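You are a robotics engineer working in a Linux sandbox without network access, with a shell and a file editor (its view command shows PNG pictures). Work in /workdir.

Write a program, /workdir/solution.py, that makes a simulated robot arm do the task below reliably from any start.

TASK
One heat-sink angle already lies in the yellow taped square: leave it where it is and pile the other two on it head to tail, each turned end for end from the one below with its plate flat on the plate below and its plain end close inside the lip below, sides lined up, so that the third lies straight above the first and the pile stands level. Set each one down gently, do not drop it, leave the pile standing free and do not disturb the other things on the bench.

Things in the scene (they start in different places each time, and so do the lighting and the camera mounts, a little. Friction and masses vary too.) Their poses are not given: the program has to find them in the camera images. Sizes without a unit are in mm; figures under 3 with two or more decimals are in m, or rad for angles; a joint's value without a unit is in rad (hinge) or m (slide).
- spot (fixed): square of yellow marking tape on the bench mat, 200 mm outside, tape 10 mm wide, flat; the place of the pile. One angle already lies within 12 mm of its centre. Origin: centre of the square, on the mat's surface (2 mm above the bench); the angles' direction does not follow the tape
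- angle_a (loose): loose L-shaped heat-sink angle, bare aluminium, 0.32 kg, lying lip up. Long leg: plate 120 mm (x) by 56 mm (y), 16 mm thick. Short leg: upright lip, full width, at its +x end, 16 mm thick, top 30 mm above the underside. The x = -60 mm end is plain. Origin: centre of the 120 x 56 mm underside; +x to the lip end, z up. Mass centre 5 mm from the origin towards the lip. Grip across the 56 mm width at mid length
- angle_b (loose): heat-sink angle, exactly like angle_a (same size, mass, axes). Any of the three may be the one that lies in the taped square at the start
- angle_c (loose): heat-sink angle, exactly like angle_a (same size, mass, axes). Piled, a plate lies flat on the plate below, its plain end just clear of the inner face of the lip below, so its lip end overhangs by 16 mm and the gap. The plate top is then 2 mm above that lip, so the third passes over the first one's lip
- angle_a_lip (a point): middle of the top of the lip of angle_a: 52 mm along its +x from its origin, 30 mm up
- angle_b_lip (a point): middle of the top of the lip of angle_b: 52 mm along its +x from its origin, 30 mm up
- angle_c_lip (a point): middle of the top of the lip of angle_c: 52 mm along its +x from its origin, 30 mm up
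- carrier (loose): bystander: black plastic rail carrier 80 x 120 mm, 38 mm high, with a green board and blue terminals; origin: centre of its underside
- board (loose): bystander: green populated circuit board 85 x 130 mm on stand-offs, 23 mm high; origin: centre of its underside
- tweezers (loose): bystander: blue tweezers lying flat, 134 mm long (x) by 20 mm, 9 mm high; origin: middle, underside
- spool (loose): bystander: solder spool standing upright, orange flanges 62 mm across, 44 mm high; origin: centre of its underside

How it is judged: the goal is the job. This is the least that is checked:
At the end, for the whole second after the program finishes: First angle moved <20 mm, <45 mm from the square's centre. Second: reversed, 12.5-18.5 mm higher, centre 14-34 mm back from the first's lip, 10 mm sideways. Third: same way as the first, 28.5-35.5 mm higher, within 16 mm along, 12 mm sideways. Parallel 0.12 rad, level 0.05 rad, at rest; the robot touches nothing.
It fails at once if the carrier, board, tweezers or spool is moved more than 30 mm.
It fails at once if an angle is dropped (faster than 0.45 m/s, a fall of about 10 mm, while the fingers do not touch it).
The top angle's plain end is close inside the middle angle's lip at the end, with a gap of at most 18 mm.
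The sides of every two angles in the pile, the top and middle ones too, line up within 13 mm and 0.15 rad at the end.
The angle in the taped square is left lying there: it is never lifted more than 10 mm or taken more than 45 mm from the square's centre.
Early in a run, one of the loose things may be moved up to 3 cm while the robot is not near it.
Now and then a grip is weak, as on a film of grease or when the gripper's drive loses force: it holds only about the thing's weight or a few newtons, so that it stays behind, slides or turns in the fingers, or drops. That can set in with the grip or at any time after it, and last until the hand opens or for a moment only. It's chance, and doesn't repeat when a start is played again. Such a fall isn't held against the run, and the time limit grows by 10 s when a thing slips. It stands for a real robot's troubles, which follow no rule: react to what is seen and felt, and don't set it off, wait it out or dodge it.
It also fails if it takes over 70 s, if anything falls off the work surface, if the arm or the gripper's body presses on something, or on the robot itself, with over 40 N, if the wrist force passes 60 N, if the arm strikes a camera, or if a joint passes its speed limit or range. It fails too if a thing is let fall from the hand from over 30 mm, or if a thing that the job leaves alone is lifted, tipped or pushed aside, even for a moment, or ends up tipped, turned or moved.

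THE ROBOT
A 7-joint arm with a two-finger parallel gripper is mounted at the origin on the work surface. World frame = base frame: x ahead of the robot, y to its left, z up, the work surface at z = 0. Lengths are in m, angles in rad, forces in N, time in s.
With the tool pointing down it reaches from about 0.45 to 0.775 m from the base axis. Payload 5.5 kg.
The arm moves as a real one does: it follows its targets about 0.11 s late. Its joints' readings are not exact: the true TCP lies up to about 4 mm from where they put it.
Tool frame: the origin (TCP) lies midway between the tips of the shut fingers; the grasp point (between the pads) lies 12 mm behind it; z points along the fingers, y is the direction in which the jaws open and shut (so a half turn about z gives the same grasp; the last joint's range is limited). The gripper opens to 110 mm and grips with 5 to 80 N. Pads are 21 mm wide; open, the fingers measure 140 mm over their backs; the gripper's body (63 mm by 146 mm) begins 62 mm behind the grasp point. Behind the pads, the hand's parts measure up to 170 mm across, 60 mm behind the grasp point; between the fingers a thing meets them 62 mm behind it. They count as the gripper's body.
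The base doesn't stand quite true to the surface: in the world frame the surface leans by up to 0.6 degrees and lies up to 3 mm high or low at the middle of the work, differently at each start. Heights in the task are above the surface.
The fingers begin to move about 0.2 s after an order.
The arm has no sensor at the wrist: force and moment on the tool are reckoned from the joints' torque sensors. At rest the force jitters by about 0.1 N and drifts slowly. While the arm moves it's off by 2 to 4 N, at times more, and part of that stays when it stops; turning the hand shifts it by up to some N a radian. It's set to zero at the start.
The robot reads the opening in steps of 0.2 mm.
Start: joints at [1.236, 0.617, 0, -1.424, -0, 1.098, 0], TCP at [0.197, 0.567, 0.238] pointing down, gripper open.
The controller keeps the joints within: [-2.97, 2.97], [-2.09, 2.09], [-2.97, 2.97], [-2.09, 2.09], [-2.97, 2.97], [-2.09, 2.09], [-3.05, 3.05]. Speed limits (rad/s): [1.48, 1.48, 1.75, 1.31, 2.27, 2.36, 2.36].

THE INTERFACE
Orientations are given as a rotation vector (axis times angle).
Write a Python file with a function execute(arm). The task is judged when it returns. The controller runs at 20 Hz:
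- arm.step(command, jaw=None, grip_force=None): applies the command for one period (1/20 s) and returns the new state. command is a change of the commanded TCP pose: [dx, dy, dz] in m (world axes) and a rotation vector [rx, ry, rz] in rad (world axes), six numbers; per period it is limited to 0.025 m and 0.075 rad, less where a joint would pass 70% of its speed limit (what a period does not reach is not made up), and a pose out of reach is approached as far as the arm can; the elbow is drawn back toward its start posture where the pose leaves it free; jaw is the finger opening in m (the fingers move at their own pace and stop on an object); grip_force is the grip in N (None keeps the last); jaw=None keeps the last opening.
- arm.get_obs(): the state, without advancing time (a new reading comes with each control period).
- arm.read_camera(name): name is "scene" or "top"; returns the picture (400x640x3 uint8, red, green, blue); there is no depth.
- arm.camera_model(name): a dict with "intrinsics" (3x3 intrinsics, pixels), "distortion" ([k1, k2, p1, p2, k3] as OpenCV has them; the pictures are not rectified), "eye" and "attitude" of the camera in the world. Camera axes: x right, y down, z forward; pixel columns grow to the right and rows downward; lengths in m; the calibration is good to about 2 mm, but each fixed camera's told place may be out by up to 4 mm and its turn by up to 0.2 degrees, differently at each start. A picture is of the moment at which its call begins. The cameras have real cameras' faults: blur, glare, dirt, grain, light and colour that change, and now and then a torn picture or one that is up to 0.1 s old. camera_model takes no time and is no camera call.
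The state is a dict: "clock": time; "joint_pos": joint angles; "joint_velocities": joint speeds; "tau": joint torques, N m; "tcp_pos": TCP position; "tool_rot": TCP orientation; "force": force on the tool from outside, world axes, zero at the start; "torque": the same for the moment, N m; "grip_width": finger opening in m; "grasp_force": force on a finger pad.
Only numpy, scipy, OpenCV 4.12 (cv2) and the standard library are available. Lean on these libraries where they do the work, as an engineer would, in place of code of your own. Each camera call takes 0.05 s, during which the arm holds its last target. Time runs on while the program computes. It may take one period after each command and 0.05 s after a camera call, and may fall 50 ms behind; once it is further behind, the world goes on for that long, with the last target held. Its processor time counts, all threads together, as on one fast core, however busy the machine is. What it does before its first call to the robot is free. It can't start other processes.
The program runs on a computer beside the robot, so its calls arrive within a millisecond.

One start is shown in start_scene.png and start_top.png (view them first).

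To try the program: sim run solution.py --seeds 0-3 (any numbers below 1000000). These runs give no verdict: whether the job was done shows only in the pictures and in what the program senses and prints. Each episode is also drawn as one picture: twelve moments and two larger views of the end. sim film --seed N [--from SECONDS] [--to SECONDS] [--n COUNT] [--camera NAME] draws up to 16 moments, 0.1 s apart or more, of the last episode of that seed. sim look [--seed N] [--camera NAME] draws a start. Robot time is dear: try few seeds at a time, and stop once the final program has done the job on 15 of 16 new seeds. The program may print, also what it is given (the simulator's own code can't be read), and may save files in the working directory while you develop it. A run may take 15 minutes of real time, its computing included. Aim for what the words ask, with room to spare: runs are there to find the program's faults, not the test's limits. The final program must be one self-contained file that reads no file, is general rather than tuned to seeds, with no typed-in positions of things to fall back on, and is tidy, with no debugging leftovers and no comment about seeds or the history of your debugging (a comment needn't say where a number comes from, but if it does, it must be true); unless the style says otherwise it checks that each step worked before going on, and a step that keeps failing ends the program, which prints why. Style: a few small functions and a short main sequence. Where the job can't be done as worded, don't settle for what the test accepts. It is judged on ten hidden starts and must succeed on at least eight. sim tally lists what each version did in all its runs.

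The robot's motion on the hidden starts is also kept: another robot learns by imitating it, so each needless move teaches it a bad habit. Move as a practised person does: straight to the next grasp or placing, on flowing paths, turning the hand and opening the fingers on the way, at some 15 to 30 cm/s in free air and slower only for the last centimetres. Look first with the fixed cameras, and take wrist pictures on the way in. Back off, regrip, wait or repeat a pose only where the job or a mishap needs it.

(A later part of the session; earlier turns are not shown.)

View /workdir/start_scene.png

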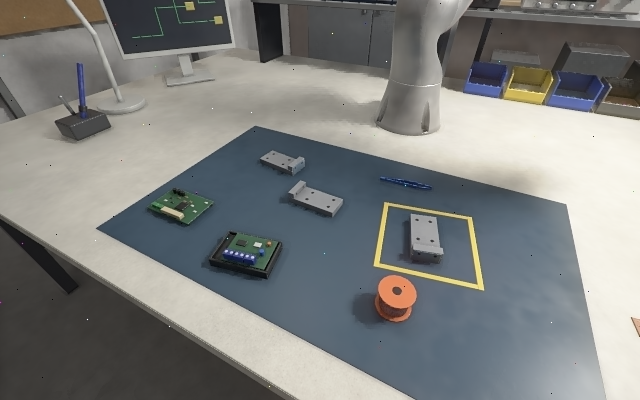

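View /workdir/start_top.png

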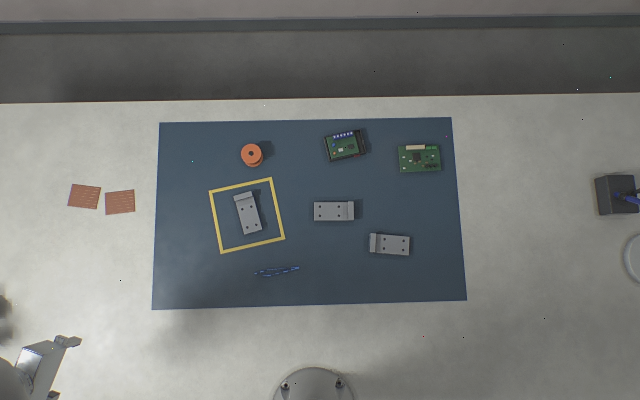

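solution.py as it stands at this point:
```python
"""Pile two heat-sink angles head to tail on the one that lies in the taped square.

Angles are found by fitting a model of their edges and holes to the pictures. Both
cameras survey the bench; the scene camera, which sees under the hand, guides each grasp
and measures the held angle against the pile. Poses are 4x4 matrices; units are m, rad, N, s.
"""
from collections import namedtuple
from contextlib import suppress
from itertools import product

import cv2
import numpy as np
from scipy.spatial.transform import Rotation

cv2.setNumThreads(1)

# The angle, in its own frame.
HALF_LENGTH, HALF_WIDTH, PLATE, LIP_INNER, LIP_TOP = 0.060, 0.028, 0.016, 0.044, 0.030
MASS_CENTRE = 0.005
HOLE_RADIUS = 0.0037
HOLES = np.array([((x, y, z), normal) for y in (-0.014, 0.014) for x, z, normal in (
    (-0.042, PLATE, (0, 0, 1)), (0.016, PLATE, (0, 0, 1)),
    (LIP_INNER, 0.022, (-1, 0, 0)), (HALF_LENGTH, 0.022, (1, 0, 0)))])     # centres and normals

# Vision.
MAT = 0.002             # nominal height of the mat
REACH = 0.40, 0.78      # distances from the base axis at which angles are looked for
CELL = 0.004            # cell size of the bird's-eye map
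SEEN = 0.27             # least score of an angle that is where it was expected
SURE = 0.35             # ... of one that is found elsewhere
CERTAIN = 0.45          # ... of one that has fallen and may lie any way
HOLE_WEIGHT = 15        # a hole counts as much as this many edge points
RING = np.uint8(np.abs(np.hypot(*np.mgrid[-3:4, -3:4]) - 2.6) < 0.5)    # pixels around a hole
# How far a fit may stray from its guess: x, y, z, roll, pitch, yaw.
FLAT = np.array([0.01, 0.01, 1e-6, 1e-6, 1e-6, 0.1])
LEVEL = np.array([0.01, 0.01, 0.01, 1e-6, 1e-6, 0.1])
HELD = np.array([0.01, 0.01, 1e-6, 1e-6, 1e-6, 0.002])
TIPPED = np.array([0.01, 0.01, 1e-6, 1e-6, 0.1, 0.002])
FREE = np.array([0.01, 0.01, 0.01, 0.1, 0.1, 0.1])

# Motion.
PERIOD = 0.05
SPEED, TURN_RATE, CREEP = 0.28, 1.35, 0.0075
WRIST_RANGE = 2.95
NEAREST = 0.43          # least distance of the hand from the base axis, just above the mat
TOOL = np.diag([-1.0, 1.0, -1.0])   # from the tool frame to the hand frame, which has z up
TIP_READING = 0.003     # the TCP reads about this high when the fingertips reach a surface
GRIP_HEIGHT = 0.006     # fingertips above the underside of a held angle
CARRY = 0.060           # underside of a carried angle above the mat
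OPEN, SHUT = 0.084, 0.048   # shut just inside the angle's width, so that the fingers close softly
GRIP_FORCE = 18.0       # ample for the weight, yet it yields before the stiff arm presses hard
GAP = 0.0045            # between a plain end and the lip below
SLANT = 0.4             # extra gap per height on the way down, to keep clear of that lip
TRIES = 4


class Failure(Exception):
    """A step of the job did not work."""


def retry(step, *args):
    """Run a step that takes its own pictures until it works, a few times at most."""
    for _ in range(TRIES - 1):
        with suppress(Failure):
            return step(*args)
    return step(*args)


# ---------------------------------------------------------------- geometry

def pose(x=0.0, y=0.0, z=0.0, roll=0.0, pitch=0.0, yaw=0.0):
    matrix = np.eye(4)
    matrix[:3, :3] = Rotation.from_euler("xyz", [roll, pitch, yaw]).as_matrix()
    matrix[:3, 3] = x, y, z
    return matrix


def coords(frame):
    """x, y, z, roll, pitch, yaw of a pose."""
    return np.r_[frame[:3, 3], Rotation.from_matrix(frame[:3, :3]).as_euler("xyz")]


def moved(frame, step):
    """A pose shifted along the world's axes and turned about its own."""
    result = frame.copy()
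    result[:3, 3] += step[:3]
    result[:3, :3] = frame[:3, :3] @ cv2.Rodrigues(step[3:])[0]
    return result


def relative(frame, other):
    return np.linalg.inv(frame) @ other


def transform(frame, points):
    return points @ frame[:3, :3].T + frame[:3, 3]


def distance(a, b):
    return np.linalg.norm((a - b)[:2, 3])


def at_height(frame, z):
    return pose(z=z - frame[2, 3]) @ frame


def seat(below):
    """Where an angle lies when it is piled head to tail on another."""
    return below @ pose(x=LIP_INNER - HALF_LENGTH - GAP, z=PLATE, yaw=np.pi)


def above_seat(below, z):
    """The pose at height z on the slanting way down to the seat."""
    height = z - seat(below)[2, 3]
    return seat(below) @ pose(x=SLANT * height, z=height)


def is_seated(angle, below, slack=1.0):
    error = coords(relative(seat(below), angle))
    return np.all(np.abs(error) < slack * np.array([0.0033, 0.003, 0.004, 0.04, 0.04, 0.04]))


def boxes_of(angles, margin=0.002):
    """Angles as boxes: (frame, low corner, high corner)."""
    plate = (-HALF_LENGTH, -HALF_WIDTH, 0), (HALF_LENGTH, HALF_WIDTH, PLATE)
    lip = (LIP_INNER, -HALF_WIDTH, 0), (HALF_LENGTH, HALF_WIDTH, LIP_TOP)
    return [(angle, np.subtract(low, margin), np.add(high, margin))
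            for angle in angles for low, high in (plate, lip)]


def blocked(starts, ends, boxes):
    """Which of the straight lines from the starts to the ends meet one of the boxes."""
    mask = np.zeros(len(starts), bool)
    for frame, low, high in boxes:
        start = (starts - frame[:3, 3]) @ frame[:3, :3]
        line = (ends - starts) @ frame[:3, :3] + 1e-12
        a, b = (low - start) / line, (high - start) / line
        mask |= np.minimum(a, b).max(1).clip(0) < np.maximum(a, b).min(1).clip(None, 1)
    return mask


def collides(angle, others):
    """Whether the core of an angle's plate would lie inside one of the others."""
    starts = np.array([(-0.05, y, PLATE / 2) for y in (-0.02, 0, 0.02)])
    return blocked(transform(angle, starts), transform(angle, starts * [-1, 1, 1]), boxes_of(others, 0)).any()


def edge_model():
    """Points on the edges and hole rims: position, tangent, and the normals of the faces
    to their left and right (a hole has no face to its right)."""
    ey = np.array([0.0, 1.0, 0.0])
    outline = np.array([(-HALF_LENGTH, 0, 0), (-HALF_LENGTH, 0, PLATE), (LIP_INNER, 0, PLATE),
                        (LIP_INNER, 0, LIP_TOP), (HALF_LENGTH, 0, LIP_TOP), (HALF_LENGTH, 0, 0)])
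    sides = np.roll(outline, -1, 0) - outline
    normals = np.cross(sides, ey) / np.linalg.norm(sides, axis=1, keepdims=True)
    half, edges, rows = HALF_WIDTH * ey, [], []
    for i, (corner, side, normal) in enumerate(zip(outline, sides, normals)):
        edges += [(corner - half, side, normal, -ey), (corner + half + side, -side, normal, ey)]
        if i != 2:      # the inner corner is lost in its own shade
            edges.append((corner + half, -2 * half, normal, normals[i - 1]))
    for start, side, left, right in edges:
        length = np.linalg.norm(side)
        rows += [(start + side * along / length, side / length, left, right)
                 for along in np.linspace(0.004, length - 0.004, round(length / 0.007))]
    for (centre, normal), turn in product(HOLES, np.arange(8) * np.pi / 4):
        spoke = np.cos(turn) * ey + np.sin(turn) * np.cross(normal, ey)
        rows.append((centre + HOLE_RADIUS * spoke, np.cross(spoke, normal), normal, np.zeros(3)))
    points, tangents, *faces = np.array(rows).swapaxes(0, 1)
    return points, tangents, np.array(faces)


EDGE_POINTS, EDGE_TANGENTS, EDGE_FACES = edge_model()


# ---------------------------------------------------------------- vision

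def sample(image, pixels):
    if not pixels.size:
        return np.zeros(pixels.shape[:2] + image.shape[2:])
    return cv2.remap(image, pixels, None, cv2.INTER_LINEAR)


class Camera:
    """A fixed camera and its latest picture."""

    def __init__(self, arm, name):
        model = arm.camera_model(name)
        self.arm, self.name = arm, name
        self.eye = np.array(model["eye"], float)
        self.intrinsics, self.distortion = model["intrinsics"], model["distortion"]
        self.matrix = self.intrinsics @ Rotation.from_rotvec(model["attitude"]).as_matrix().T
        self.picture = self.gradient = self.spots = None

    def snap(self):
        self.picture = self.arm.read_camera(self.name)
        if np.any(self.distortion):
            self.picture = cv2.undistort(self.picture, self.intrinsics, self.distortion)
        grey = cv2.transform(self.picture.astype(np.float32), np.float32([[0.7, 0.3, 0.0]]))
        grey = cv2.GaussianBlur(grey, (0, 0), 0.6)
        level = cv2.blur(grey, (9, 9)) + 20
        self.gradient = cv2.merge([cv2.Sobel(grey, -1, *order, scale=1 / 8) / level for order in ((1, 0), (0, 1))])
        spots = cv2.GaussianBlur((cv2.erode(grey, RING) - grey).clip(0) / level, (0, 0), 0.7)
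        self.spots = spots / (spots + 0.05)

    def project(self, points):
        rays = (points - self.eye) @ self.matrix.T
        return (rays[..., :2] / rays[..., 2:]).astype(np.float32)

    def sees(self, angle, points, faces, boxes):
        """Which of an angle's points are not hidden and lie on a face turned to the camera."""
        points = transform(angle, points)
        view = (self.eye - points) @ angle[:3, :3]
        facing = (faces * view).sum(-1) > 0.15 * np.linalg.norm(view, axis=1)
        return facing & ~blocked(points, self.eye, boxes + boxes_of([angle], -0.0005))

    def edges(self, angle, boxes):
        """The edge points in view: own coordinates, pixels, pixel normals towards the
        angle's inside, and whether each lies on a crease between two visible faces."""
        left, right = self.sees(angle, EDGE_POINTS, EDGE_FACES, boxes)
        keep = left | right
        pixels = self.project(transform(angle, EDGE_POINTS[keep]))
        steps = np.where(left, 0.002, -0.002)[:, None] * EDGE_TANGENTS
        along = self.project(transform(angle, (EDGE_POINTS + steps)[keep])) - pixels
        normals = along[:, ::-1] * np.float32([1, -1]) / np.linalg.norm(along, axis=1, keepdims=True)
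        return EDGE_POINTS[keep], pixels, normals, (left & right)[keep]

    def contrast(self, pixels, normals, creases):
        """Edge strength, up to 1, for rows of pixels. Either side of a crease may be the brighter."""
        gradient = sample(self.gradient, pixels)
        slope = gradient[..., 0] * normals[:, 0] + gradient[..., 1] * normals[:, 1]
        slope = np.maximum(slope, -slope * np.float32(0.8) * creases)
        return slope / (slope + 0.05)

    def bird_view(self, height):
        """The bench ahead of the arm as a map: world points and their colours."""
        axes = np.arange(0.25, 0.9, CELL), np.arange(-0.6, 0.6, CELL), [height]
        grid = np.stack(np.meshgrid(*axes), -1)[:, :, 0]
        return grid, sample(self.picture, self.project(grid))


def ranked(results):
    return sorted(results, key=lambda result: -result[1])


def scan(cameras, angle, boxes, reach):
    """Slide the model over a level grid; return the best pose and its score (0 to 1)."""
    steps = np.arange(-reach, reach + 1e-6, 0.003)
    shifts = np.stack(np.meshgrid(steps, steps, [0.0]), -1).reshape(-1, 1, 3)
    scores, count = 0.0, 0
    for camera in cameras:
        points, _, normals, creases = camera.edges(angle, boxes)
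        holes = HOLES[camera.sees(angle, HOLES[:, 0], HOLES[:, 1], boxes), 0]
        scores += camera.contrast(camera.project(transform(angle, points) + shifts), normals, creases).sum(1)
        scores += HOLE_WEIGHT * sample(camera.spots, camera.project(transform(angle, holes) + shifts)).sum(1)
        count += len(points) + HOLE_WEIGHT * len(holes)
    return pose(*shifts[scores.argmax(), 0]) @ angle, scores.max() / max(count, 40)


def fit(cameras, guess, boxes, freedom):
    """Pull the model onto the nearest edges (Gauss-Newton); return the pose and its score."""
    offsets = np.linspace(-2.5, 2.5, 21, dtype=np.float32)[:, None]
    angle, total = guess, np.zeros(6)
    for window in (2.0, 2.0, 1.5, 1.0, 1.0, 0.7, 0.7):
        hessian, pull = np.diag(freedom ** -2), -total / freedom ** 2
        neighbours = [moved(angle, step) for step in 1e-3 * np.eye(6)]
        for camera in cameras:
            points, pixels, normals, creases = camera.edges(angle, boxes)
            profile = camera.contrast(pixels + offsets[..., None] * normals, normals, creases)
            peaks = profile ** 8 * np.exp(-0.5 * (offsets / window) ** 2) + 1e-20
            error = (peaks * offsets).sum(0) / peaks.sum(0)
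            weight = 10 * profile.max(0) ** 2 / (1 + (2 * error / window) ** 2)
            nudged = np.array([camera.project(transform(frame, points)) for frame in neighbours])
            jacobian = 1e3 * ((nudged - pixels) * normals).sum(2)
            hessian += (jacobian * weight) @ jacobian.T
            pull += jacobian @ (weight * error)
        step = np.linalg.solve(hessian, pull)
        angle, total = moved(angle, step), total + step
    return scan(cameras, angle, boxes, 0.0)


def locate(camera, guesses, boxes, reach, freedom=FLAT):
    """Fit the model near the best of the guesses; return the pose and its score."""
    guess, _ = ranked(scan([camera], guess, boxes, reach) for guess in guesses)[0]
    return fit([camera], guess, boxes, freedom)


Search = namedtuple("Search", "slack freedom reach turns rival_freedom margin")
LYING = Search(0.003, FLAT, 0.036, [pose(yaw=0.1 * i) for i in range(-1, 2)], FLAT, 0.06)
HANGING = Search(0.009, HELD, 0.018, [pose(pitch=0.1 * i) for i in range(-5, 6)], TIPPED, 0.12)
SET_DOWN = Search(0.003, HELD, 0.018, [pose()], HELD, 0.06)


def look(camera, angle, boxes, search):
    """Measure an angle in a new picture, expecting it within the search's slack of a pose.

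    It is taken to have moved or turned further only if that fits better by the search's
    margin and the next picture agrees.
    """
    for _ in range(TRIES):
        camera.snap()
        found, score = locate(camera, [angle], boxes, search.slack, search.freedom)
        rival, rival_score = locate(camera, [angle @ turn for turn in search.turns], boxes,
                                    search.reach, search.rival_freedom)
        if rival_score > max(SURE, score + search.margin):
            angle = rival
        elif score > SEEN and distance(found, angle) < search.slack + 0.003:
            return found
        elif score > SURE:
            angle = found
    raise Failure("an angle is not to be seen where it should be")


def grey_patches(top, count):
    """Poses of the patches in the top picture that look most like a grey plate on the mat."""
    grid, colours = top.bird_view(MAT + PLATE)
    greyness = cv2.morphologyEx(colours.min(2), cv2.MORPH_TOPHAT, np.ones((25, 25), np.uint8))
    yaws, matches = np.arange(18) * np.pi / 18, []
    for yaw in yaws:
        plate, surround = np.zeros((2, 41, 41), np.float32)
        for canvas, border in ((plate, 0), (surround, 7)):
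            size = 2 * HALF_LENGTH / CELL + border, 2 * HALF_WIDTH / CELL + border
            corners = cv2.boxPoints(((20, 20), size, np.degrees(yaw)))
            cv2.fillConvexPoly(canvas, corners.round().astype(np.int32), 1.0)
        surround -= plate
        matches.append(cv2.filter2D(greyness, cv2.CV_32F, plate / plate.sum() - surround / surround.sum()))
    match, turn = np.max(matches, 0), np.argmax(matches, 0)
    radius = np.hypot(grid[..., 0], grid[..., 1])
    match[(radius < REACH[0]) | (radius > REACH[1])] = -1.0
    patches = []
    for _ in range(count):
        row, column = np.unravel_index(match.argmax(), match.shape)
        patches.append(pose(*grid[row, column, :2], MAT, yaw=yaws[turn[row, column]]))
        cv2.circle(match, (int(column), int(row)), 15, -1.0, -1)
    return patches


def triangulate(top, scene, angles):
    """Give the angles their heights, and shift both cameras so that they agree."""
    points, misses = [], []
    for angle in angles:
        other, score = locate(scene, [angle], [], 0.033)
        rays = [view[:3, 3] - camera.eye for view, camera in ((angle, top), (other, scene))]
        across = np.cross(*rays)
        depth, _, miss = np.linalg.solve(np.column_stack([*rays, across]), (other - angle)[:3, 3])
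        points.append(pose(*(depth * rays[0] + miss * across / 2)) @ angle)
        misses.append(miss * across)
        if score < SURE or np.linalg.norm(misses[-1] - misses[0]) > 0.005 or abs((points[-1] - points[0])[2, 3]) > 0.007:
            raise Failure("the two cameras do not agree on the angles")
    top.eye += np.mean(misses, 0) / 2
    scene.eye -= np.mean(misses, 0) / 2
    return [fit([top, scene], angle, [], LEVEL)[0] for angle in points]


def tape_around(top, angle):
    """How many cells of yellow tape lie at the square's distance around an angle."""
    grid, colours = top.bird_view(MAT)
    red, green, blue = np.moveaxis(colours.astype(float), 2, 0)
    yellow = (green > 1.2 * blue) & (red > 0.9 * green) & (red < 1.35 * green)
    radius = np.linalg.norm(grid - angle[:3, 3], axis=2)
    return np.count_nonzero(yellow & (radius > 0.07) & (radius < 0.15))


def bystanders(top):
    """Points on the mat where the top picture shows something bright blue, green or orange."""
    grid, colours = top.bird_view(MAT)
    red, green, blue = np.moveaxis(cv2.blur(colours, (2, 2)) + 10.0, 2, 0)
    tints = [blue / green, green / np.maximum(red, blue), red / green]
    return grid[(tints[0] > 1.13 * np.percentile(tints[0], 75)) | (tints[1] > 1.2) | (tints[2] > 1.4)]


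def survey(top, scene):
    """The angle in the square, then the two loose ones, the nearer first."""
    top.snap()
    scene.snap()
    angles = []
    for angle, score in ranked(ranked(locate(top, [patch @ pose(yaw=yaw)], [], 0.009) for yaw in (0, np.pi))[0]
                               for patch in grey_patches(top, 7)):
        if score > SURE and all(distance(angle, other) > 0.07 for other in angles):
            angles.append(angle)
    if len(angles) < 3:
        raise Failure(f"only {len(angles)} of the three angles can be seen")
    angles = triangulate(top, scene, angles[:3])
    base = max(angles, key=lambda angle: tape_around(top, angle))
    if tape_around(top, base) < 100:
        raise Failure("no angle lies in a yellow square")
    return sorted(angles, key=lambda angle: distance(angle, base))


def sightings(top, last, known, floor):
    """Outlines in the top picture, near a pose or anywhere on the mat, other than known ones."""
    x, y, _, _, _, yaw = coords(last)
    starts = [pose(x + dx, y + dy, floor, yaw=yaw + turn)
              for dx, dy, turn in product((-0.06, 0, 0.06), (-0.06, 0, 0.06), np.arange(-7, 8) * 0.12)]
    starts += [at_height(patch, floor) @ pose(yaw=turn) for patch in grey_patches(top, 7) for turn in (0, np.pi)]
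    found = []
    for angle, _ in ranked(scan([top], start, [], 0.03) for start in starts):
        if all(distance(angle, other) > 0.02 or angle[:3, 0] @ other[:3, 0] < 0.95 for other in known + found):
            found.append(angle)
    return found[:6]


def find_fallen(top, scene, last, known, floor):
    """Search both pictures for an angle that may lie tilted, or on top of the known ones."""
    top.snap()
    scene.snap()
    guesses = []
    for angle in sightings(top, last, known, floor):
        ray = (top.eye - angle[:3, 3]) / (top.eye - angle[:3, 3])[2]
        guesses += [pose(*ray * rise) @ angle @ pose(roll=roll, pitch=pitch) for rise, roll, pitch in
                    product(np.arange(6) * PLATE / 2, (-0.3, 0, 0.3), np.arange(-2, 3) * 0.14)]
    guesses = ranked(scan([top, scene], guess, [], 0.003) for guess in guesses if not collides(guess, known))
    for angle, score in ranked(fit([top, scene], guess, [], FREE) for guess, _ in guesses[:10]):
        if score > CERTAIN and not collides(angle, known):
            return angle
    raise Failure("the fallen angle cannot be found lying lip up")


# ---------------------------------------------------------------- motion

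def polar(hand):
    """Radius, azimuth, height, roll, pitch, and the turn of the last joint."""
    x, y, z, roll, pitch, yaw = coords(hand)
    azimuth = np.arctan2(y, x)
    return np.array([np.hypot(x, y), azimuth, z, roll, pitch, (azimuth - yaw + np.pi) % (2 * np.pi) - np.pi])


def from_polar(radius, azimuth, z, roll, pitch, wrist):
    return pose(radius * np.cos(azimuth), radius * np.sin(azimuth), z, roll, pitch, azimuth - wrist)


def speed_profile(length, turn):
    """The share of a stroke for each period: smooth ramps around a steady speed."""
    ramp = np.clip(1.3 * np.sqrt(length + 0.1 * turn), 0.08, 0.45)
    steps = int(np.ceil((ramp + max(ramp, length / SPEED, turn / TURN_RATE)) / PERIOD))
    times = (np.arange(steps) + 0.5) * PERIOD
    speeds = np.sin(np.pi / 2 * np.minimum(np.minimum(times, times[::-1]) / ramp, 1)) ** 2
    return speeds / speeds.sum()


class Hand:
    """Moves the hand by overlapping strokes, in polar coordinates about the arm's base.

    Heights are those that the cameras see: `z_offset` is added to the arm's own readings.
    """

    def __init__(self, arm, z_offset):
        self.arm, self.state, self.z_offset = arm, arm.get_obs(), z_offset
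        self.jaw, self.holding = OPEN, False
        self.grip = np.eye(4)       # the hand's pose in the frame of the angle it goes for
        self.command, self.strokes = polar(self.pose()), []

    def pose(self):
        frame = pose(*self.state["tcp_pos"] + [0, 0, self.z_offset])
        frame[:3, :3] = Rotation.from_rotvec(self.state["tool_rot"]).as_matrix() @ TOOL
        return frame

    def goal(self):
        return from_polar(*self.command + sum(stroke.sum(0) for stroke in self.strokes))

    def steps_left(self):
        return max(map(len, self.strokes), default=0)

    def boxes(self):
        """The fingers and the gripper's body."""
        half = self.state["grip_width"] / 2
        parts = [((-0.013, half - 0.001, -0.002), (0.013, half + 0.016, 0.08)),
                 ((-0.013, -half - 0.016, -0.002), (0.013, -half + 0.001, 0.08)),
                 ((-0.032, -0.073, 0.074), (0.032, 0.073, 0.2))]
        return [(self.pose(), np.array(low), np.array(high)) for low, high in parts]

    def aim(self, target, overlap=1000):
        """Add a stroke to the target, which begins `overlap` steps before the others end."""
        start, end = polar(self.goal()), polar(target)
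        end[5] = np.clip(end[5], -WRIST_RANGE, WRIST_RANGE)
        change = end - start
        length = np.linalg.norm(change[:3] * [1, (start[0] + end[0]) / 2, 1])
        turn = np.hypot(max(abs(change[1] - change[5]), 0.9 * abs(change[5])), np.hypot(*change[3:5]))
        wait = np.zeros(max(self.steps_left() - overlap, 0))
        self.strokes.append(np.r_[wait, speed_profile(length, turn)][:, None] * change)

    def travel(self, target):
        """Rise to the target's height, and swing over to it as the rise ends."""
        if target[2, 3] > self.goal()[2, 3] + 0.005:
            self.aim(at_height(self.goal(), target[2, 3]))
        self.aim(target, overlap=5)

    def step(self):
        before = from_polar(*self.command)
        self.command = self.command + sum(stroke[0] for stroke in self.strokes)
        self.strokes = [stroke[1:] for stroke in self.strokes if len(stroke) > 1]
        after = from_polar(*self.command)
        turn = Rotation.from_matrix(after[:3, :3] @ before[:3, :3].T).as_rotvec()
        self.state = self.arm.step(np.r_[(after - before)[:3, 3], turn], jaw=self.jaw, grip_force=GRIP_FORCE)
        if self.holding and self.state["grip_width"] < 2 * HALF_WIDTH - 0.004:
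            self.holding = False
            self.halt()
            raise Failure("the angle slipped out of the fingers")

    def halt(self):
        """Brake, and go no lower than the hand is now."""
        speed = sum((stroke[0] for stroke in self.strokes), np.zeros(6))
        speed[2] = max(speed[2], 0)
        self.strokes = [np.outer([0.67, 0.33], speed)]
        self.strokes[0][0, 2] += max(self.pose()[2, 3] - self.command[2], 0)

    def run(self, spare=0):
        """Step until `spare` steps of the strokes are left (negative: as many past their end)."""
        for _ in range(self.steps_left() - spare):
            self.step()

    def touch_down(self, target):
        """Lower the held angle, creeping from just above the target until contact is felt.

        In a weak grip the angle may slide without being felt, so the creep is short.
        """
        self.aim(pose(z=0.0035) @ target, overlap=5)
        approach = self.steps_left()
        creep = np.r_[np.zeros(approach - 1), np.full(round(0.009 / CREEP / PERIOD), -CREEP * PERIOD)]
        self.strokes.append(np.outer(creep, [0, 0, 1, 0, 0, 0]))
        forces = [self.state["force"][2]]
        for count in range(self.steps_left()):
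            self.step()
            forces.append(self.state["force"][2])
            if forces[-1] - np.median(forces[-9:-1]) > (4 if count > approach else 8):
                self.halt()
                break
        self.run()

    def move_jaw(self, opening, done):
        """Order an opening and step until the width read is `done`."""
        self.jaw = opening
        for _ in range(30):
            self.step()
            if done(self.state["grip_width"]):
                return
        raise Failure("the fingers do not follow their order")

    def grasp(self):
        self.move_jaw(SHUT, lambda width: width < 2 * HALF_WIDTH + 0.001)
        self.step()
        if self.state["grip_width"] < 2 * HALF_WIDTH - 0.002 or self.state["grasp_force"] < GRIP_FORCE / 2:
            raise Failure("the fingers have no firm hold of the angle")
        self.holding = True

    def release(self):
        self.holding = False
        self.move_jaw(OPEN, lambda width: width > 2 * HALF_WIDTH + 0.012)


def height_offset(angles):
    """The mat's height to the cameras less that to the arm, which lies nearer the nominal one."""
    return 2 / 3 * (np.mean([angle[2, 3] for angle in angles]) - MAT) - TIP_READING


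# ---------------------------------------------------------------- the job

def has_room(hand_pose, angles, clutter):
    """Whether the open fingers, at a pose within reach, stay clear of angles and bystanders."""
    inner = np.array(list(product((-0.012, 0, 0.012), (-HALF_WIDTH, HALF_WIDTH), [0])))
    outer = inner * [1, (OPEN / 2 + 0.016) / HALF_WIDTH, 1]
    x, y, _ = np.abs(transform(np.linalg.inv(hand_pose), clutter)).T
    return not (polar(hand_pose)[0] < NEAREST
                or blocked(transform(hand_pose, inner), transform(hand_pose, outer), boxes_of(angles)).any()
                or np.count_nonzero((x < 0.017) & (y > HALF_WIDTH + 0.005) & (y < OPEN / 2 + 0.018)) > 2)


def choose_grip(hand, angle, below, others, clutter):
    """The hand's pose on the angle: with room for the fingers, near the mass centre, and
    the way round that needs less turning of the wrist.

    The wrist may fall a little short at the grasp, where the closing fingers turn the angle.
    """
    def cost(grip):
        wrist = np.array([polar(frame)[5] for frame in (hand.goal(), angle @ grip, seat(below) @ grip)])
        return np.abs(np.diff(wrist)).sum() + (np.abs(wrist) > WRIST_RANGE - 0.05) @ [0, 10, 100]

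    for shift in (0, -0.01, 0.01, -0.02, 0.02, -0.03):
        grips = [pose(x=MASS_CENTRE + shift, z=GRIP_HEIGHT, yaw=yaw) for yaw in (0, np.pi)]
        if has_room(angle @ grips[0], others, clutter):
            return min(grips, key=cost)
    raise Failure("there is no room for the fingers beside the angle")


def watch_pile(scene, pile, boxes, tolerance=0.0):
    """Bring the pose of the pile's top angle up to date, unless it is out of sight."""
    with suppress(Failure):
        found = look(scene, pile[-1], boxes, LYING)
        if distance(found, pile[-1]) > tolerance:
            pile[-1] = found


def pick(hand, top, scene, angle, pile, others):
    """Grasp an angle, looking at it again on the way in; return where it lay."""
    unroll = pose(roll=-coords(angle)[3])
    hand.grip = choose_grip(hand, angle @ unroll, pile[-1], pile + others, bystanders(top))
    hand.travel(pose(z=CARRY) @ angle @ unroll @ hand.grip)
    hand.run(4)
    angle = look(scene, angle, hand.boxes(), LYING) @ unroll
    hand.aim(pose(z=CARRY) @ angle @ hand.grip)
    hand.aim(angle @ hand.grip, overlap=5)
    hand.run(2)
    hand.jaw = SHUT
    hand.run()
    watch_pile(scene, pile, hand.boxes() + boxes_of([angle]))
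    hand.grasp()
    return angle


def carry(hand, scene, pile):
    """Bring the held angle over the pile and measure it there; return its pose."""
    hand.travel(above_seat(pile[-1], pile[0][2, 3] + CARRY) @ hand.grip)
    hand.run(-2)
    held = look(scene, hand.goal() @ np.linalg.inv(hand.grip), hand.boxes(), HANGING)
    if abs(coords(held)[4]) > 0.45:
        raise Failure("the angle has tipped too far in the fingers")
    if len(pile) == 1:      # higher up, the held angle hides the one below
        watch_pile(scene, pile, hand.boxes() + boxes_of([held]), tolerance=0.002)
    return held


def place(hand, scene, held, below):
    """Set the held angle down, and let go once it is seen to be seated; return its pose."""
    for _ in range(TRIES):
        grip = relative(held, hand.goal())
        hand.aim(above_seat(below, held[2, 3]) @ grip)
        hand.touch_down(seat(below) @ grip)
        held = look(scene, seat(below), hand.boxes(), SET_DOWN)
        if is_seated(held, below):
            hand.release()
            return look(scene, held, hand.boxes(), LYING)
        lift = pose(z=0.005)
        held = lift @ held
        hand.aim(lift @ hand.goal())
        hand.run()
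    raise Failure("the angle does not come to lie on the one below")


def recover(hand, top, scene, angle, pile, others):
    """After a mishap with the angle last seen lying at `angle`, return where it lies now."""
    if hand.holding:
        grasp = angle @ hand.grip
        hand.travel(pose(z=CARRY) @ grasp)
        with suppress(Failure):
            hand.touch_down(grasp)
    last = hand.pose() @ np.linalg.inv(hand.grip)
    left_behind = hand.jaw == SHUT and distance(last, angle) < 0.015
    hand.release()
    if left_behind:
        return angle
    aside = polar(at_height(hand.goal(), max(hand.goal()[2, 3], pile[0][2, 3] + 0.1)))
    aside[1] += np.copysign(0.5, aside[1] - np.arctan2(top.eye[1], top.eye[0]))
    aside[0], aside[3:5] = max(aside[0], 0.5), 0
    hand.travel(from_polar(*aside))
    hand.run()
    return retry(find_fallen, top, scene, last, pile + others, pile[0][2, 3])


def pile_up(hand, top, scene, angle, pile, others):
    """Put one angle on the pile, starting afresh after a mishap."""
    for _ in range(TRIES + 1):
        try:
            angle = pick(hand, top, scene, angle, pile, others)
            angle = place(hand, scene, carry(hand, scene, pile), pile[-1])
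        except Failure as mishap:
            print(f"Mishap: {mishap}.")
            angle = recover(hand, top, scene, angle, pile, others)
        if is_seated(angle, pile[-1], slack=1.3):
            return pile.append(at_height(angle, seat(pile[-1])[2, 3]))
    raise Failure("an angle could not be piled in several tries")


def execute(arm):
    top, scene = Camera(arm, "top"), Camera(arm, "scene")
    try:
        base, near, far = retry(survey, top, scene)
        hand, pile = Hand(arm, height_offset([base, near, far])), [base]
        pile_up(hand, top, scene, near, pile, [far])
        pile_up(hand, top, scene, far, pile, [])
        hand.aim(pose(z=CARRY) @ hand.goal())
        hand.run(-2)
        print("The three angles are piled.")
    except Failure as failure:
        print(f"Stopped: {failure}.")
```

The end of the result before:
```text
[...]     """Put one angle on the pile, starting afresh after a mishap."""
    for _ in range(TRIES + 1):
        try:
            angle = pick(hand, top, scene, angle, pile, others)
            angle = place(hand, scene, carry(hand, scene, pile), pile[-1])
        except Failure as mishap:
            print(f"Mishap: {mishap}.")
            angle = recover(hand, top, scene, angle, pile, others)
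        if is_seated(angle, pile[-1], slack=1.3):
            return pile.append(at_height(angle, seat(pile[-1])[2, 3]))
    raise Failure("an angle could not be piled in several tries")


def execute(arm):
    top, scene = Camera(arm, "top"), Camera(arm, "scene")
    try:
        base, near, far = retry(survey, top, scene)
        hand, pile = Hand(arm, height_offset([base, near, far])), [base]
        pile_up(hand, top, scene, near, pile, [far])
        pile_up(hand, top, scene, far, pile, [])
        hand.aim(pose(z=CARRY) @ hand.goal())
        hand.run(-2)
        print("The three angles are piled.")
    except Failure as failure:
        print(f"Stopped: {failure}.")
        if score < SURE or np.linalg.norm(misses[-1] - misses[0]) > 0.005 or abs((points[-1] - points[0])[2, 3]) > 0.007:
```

```bash
cd /workdir; python3 - <<'E'
s=open('solution.py').read()
def sub(a,b):
    global s
    assert a in s,a
    s=s.replace(a,b)
sub("""        if score < SURE or np.linalg.norm(misses[-1] - misses[0]) > 0.005 or abs((points[-1] - points[0])[2, 3]) > 0.007:
""","""        if score < SURE or np.ptp(misses, axis=0).max() > 0.005 or np.ptp(points, axis=0)[2, 3] > 0.009:
""")
sub('''    angles = []
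    for angle, score in ranked(ranked(locate(top, [patch @ pose(yaw=yaw)], [], 0.009) for yaw in (0, np.pi))[0]
                               for patch in grey_patches(top, 7)):
''','''    guesses = [patch @ pose(yaw=yaw) for patch in grey_patches(top, 7) for yaw in (0, np.pi)]
    angles = []
    for angle, score in ranked(locate(top, [guess], [], 0.009) for guess in guesses):
''')
sub("overlap=1000","overlap=None")
sub("which begins `overlap` steps before the others end.","to begin now or `overlap` steps before the others end.")
sub("np.zeros(max(self.steps_left() - overlap, 0))","np.zeros(0 if overlap is None else max(self.steps_left() - overlap, 0))")
sub("            return pile.append(at_height(angle, seat(pile[-1])[2, 3]))\n","            pile.append(at_height(angle, seat(pile[-1])[2, 3]))\n            return\n")
sub('''        self.gradient = cv2.merge([cv2.Sobel(grey, -1, *order, scale=1 / 8) / level for order in ((1, 0), (0, 1))])
''','''        self.gradient = cv2.merge([cv2.Sobel(grey, -1, *axis) / (8 * level) for axis in ((1, 0), (0, 1))])
''')
sub('''        print("The three angles are piled.")
''','''        if not is_seated(pile[1], pile[0], slack=2):
            raise Failure("the middle angle has shifted on the first")
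        print("The three angles are piled.")
''')
sub("""    \"\"\"The mat's height to the cameras less that to the arm, which lies nearer the nominal one.\"\"\"
""","""    \"\"\"The mat's height as the cameras see it, less its height in the arm's readings.

    Two thirds of a seen departure from the nominal height are put down to the cameras.
    \"\"\"
""")
sub("    aside = polar(at_height(","    # Swing the arm out of the top camera's view.\n    aside = polar(at_height(")
sub("    if hand.holding:\n        grasp","    if hand.holding:        # put it back, for a fresh grip\n        grasp")
sub("    def cost(grip):\n        wrist = np.array([polar(frame)[5] for frame in (hand.goal(), angle @ grip, seat(below) @ grip)])\n","    def cost(grip):\n        wrist = [polar(frame)[5] for frame in (hand.goal(), angle @ grip, seat(below) @ grip)]\n")
sub("    hand.run(2)\n    hand.jaw = SHUT\n","    hand.run(2)\n    hand.jaw = SHUT         # the fingers start late: they close just as the hand arrives\n")
open('solution.py','w').write(s)
E
python3 -m pyflakes solution.py 2>/dev/null; sim run solution.py --seeds 100-107
```

```text
seed 100: ran (22.12 s, 0.07 s of it while the program computed)
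  peaks (forces smoothed over 0.04 s; joint_speed as a share of its limit): {'wrist_N': 22.26, 'joint_speed': 0.44}
  printed:
    Mishap: the angle slipped out of the fingers.
    The three angles are piled.
seed 101: ran (18.85 s, 0.05 s of it while the program computed)
  peaks (forces smoothed over 0.04 s; joint_speed as a share of its limit): {'wrist_N': 14.44, 'joint_speed': 0.56}
  printed:
    The three angles are piled.
seed 102: ran (19.35 s, 0.05 s of it while the program computed)
  peaks (forces smoothed over 0.04 s; joint_speed as a share of its limit): {'wrist_N': 17.37, 'joint_speed': 0.32}
  printed:
    The three angles are piled.
seed 103: ran (18.82 s, 0.07 s of it while the program computed)
  peaks (forces smoothed over 0.04 s; joint_speed as a share of its limit): {'wrist_N': 18.3, 'joint_speed': 0.46}
  printed:
    Mishap: the angle slipped out of the fingers.
    The three angles are piled.
seed 104: ran (17.43 s, 0.18 s of it while the program computed)
  peaks (forces smoothed over 0.04 s; joint_speed as a share of its limit): {'wrist_N': 10.31, 'joint_speed': 0.36}
  printed:
    The three angles are piled.
seed 105: ran (19.89 s, 0.19 s of it while the program computed)
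  peaks (forces smoothed over 0.04 s; joint_speed as a share of its limit): {'wrist_N': 10.45, 'joint_speed': 0.36}
  printed:
    The three angles are piled.
seed 106: ran (17.69 s, 0.09 s of it while the program computed)
  peaks (forces smoothed over 0.04 s; joint_speed as a share of its limit): {'wrist_N': 11.28, 'joint_speed': 0.34}
  printed:
    The three angles are piled.
seed 107: ran (17.8 s, 0.1 s of it while the program computed)
  peaks (forces smoothed over 0.04 s; joint_speed as a share of its limit): {'wrist_N': 17.47, 'joint_speed': 0.33}
  printed:
    The three angles are piled.
seed 100 drawn, picture: /workdir/pics/film_73_100.png
seed 101 drawn, picture: /workdir/pics/film_73_101.png
seed 102 drawn, picture: /workdir/pics/film_73_102.png
seed 103 drawn, picture: /workdir/pics/film_73_103.png
seed 104 drawn, picture: /workdir/pics/film_73_104.png
seed 105 drawn, picture: /workdir/pics/film_73_105.png
seed 106 drawn, picture: /workdir/pics/film_73_106.png
seed 107 drawn, picture: /workdir/pics/film_73_107.png
8 run
```

View /workdir/pics/film_73_100.png

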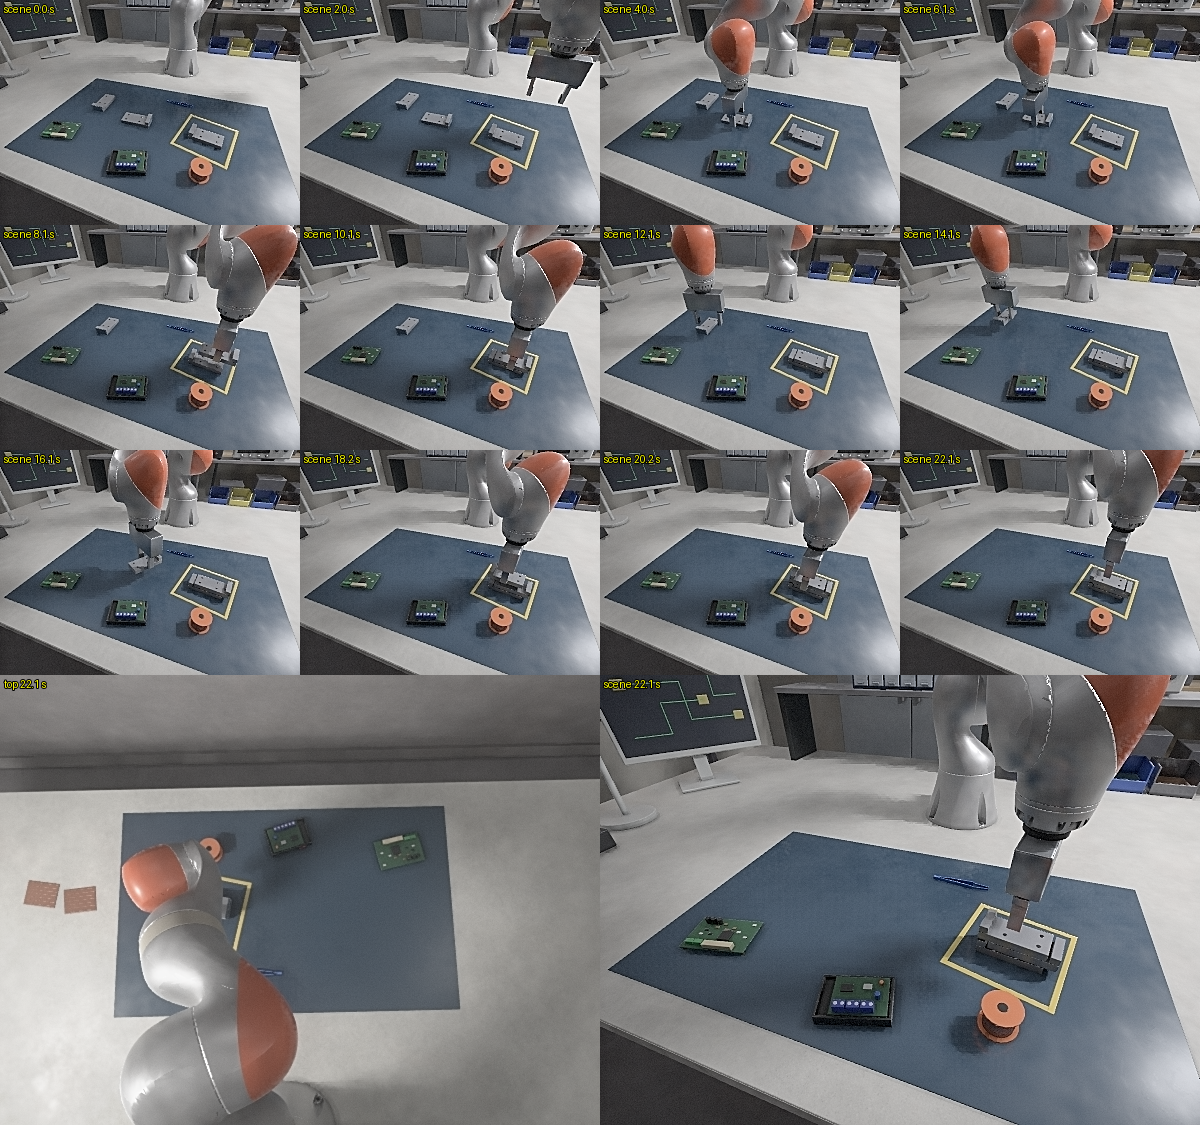

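```bash
cd /workdir; sim run solution.py --seeds 108-115 | grep -v "drawn\|printed"; python3 - <<'E'
import cv2,glob,numpy as np
L=[]
for s in range(100,116):
    im=cv2.imread(sorted(glob.glob(f'pics/film_*_{s}.png'))[-1])[675:,600:]
    c=im[190:370,330:530].astype(int);m=(c[...,1]>1.3*c[...,0])&(c[...,2]<1.3*c[...,1])&(c[...,2]>.9*c[...,1])&(c[...,1]>90)
    y,x=np.nonzero(m);ce=(330+(x.min()+x.max())/2,190+np.mean(np.percentile(y,[3,97]))-15)
    t=cv2.resize(cv2.getRectSubPix(im,(150,125),ce),None,fx=3,fy=3,interpolation=cv2.INTER_CUBIC);cv2.putText(t,str(s),(5,22),0,.7,(0,255,255),2);L.append(t)
cv2.imwrite('T.png',np.vstack([np.hstack(L[i:i+4]) for i in range(0,16,4)]))
E
```

View /workdir/T.png

```text
seed 108: ran (18.45 s)
  peaks (forces smoothed over 0.04 s; joint_speed as a share of its limit): {'wrist_N': 18.11, 'joint_speed': 0.28}
    The three angles are piled.
seed 109: ran (17.65 s, 0.05 s of it while the program computed)
  peaks (forces smoothed over 0.04 s; joint_speed as a share of its limit): {'wrist_N': 16.15, 'joint_speed': 0.3}
    The three angles are piled.
seed 110: ran (19.35 s, 0.1 s of it while the program computed)
  peaks (forces smoothed over 0.04 s; joint_speed as a share of its limit): {'wrist_N': 32.0, 'joint_speed': 0.3}
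    The three angles are piled.
seed 111: ran (19.44 s, 0.14 s of it while the program computed)
  peaks (forces smoothed over 0.04 s; joint_speed as a share of its limit): {'wrist_N': 13.8, 'joint_speed': 0.57}
    Mishap: the angle slipped out of the fingers.
    The three angles are piled.
seed 112: ran (20.64 s, 0.09 s of it while the program computed)
  peaks (forces smoothed over 0.04 s; joint_speed as a share of its limit): {'wrist_N': 10.04, 'joint_speed': 0.35}
    Mishap: the angle slipped out of the fingers.
    The three angles are piled.
seed 113: ran (18.65 s, 0.1 s of it while the program computed)
  peaks (forces smoothed over 0.04 s; joint_speed as a share of its limit): {'wrist_N': 15.44, 'joint_speed': 0.59}
    The three angles are piled.
seed 114: ran (19.15 s)
  peaks (forces smoothed over 0.04 s; joint_speed as a share of its limit): {'wrist_N': 16.72, 'joint_speed': 0.42}
    The three angles are piled.
seed 115: ran (17.9 s, 0.1 s of it while the program computed)
  peaks (forces smoothed over 0.04 s; joint_speed as a share of its limit): {'wrist_N': 16.39, 'joint_speed': 0.55}
    The three angles are piled.
8 run
```

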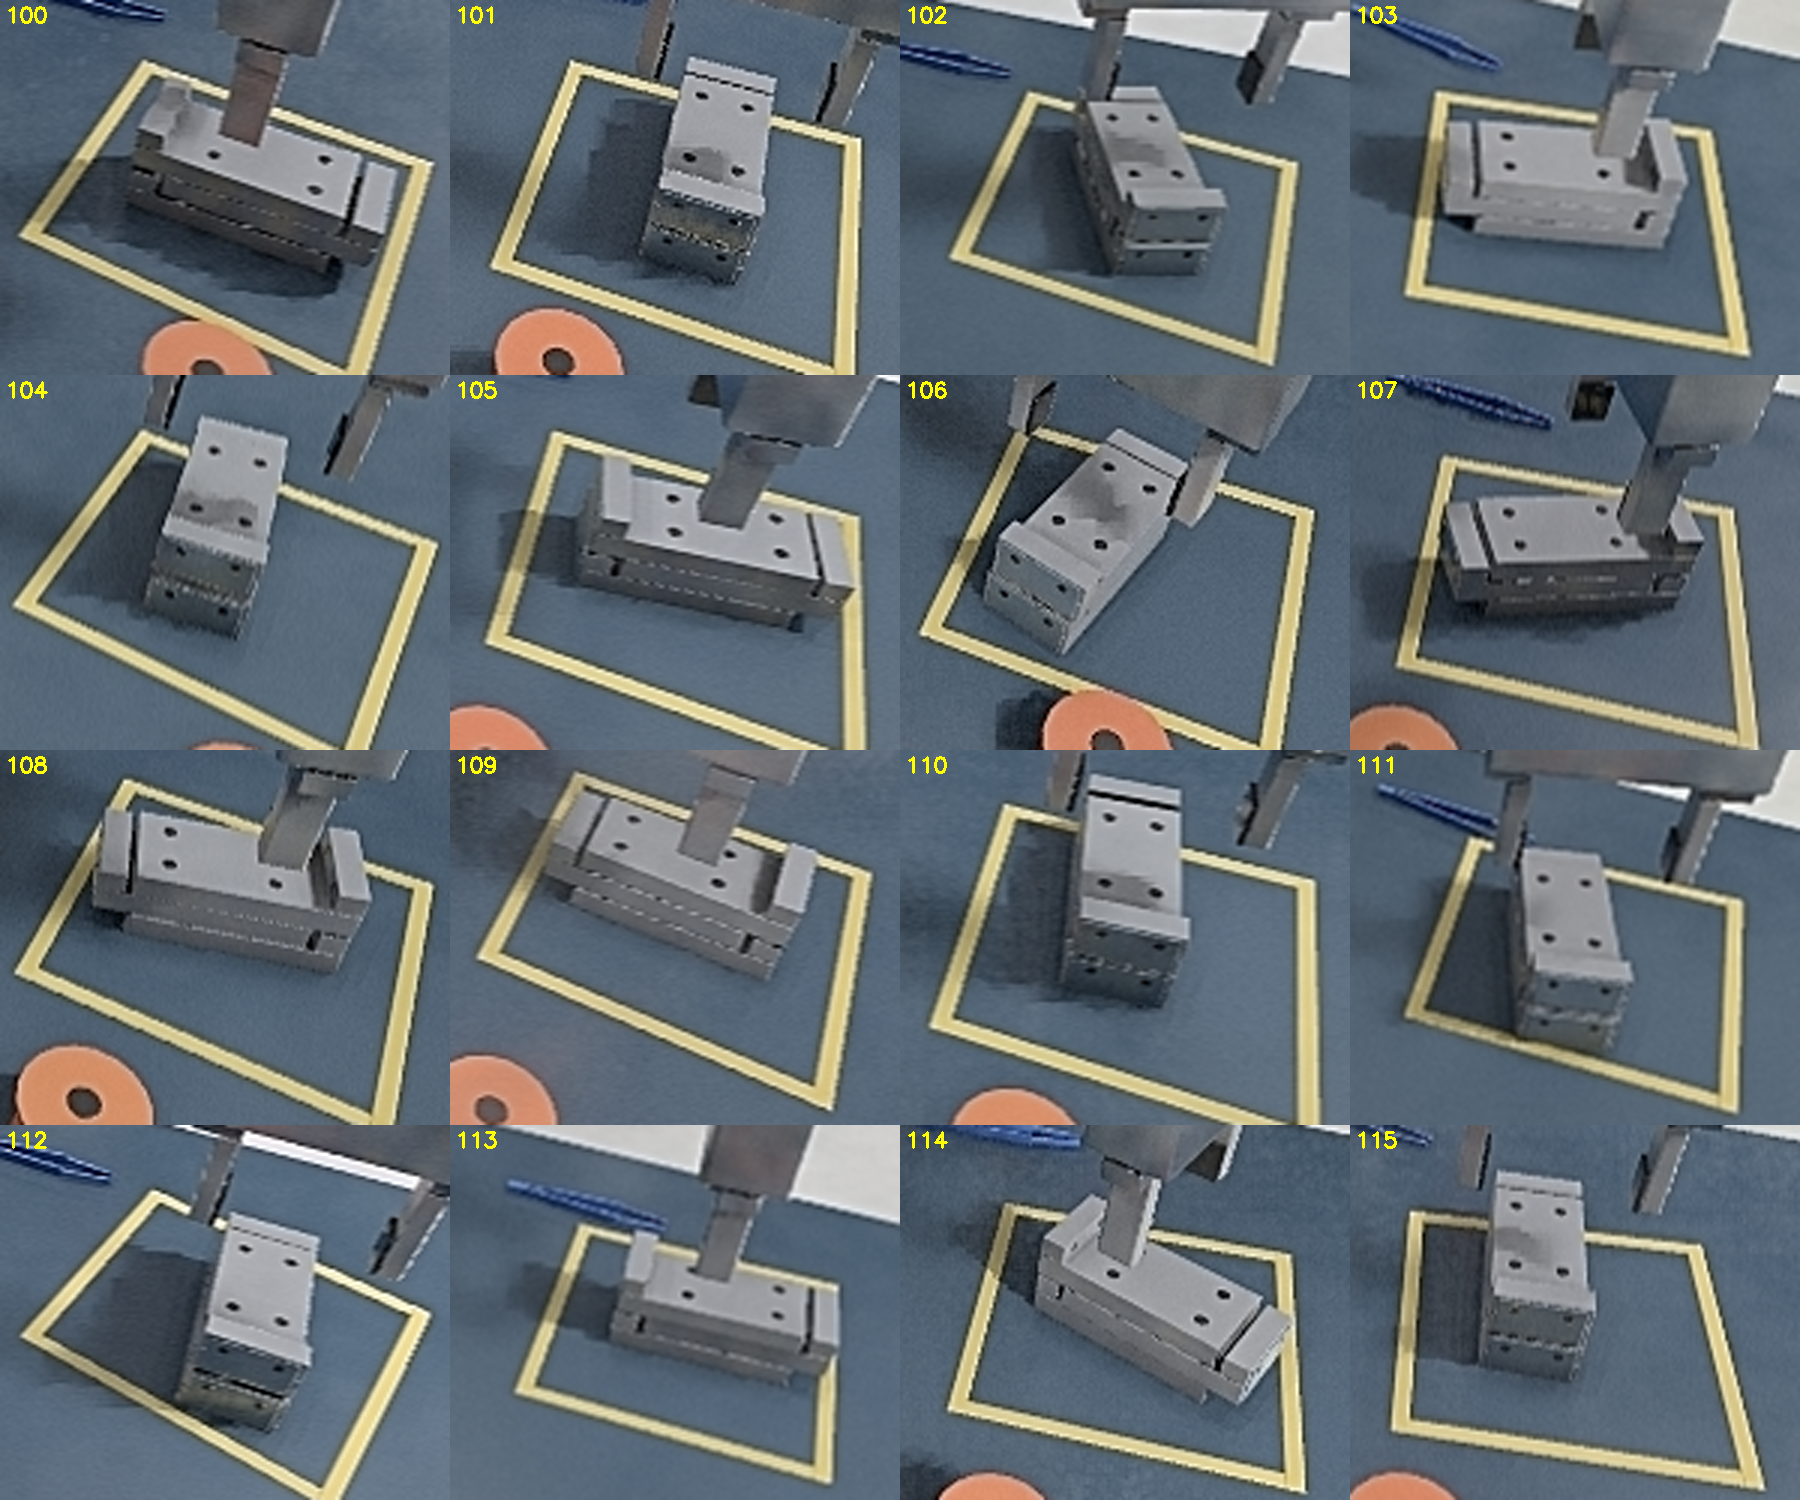

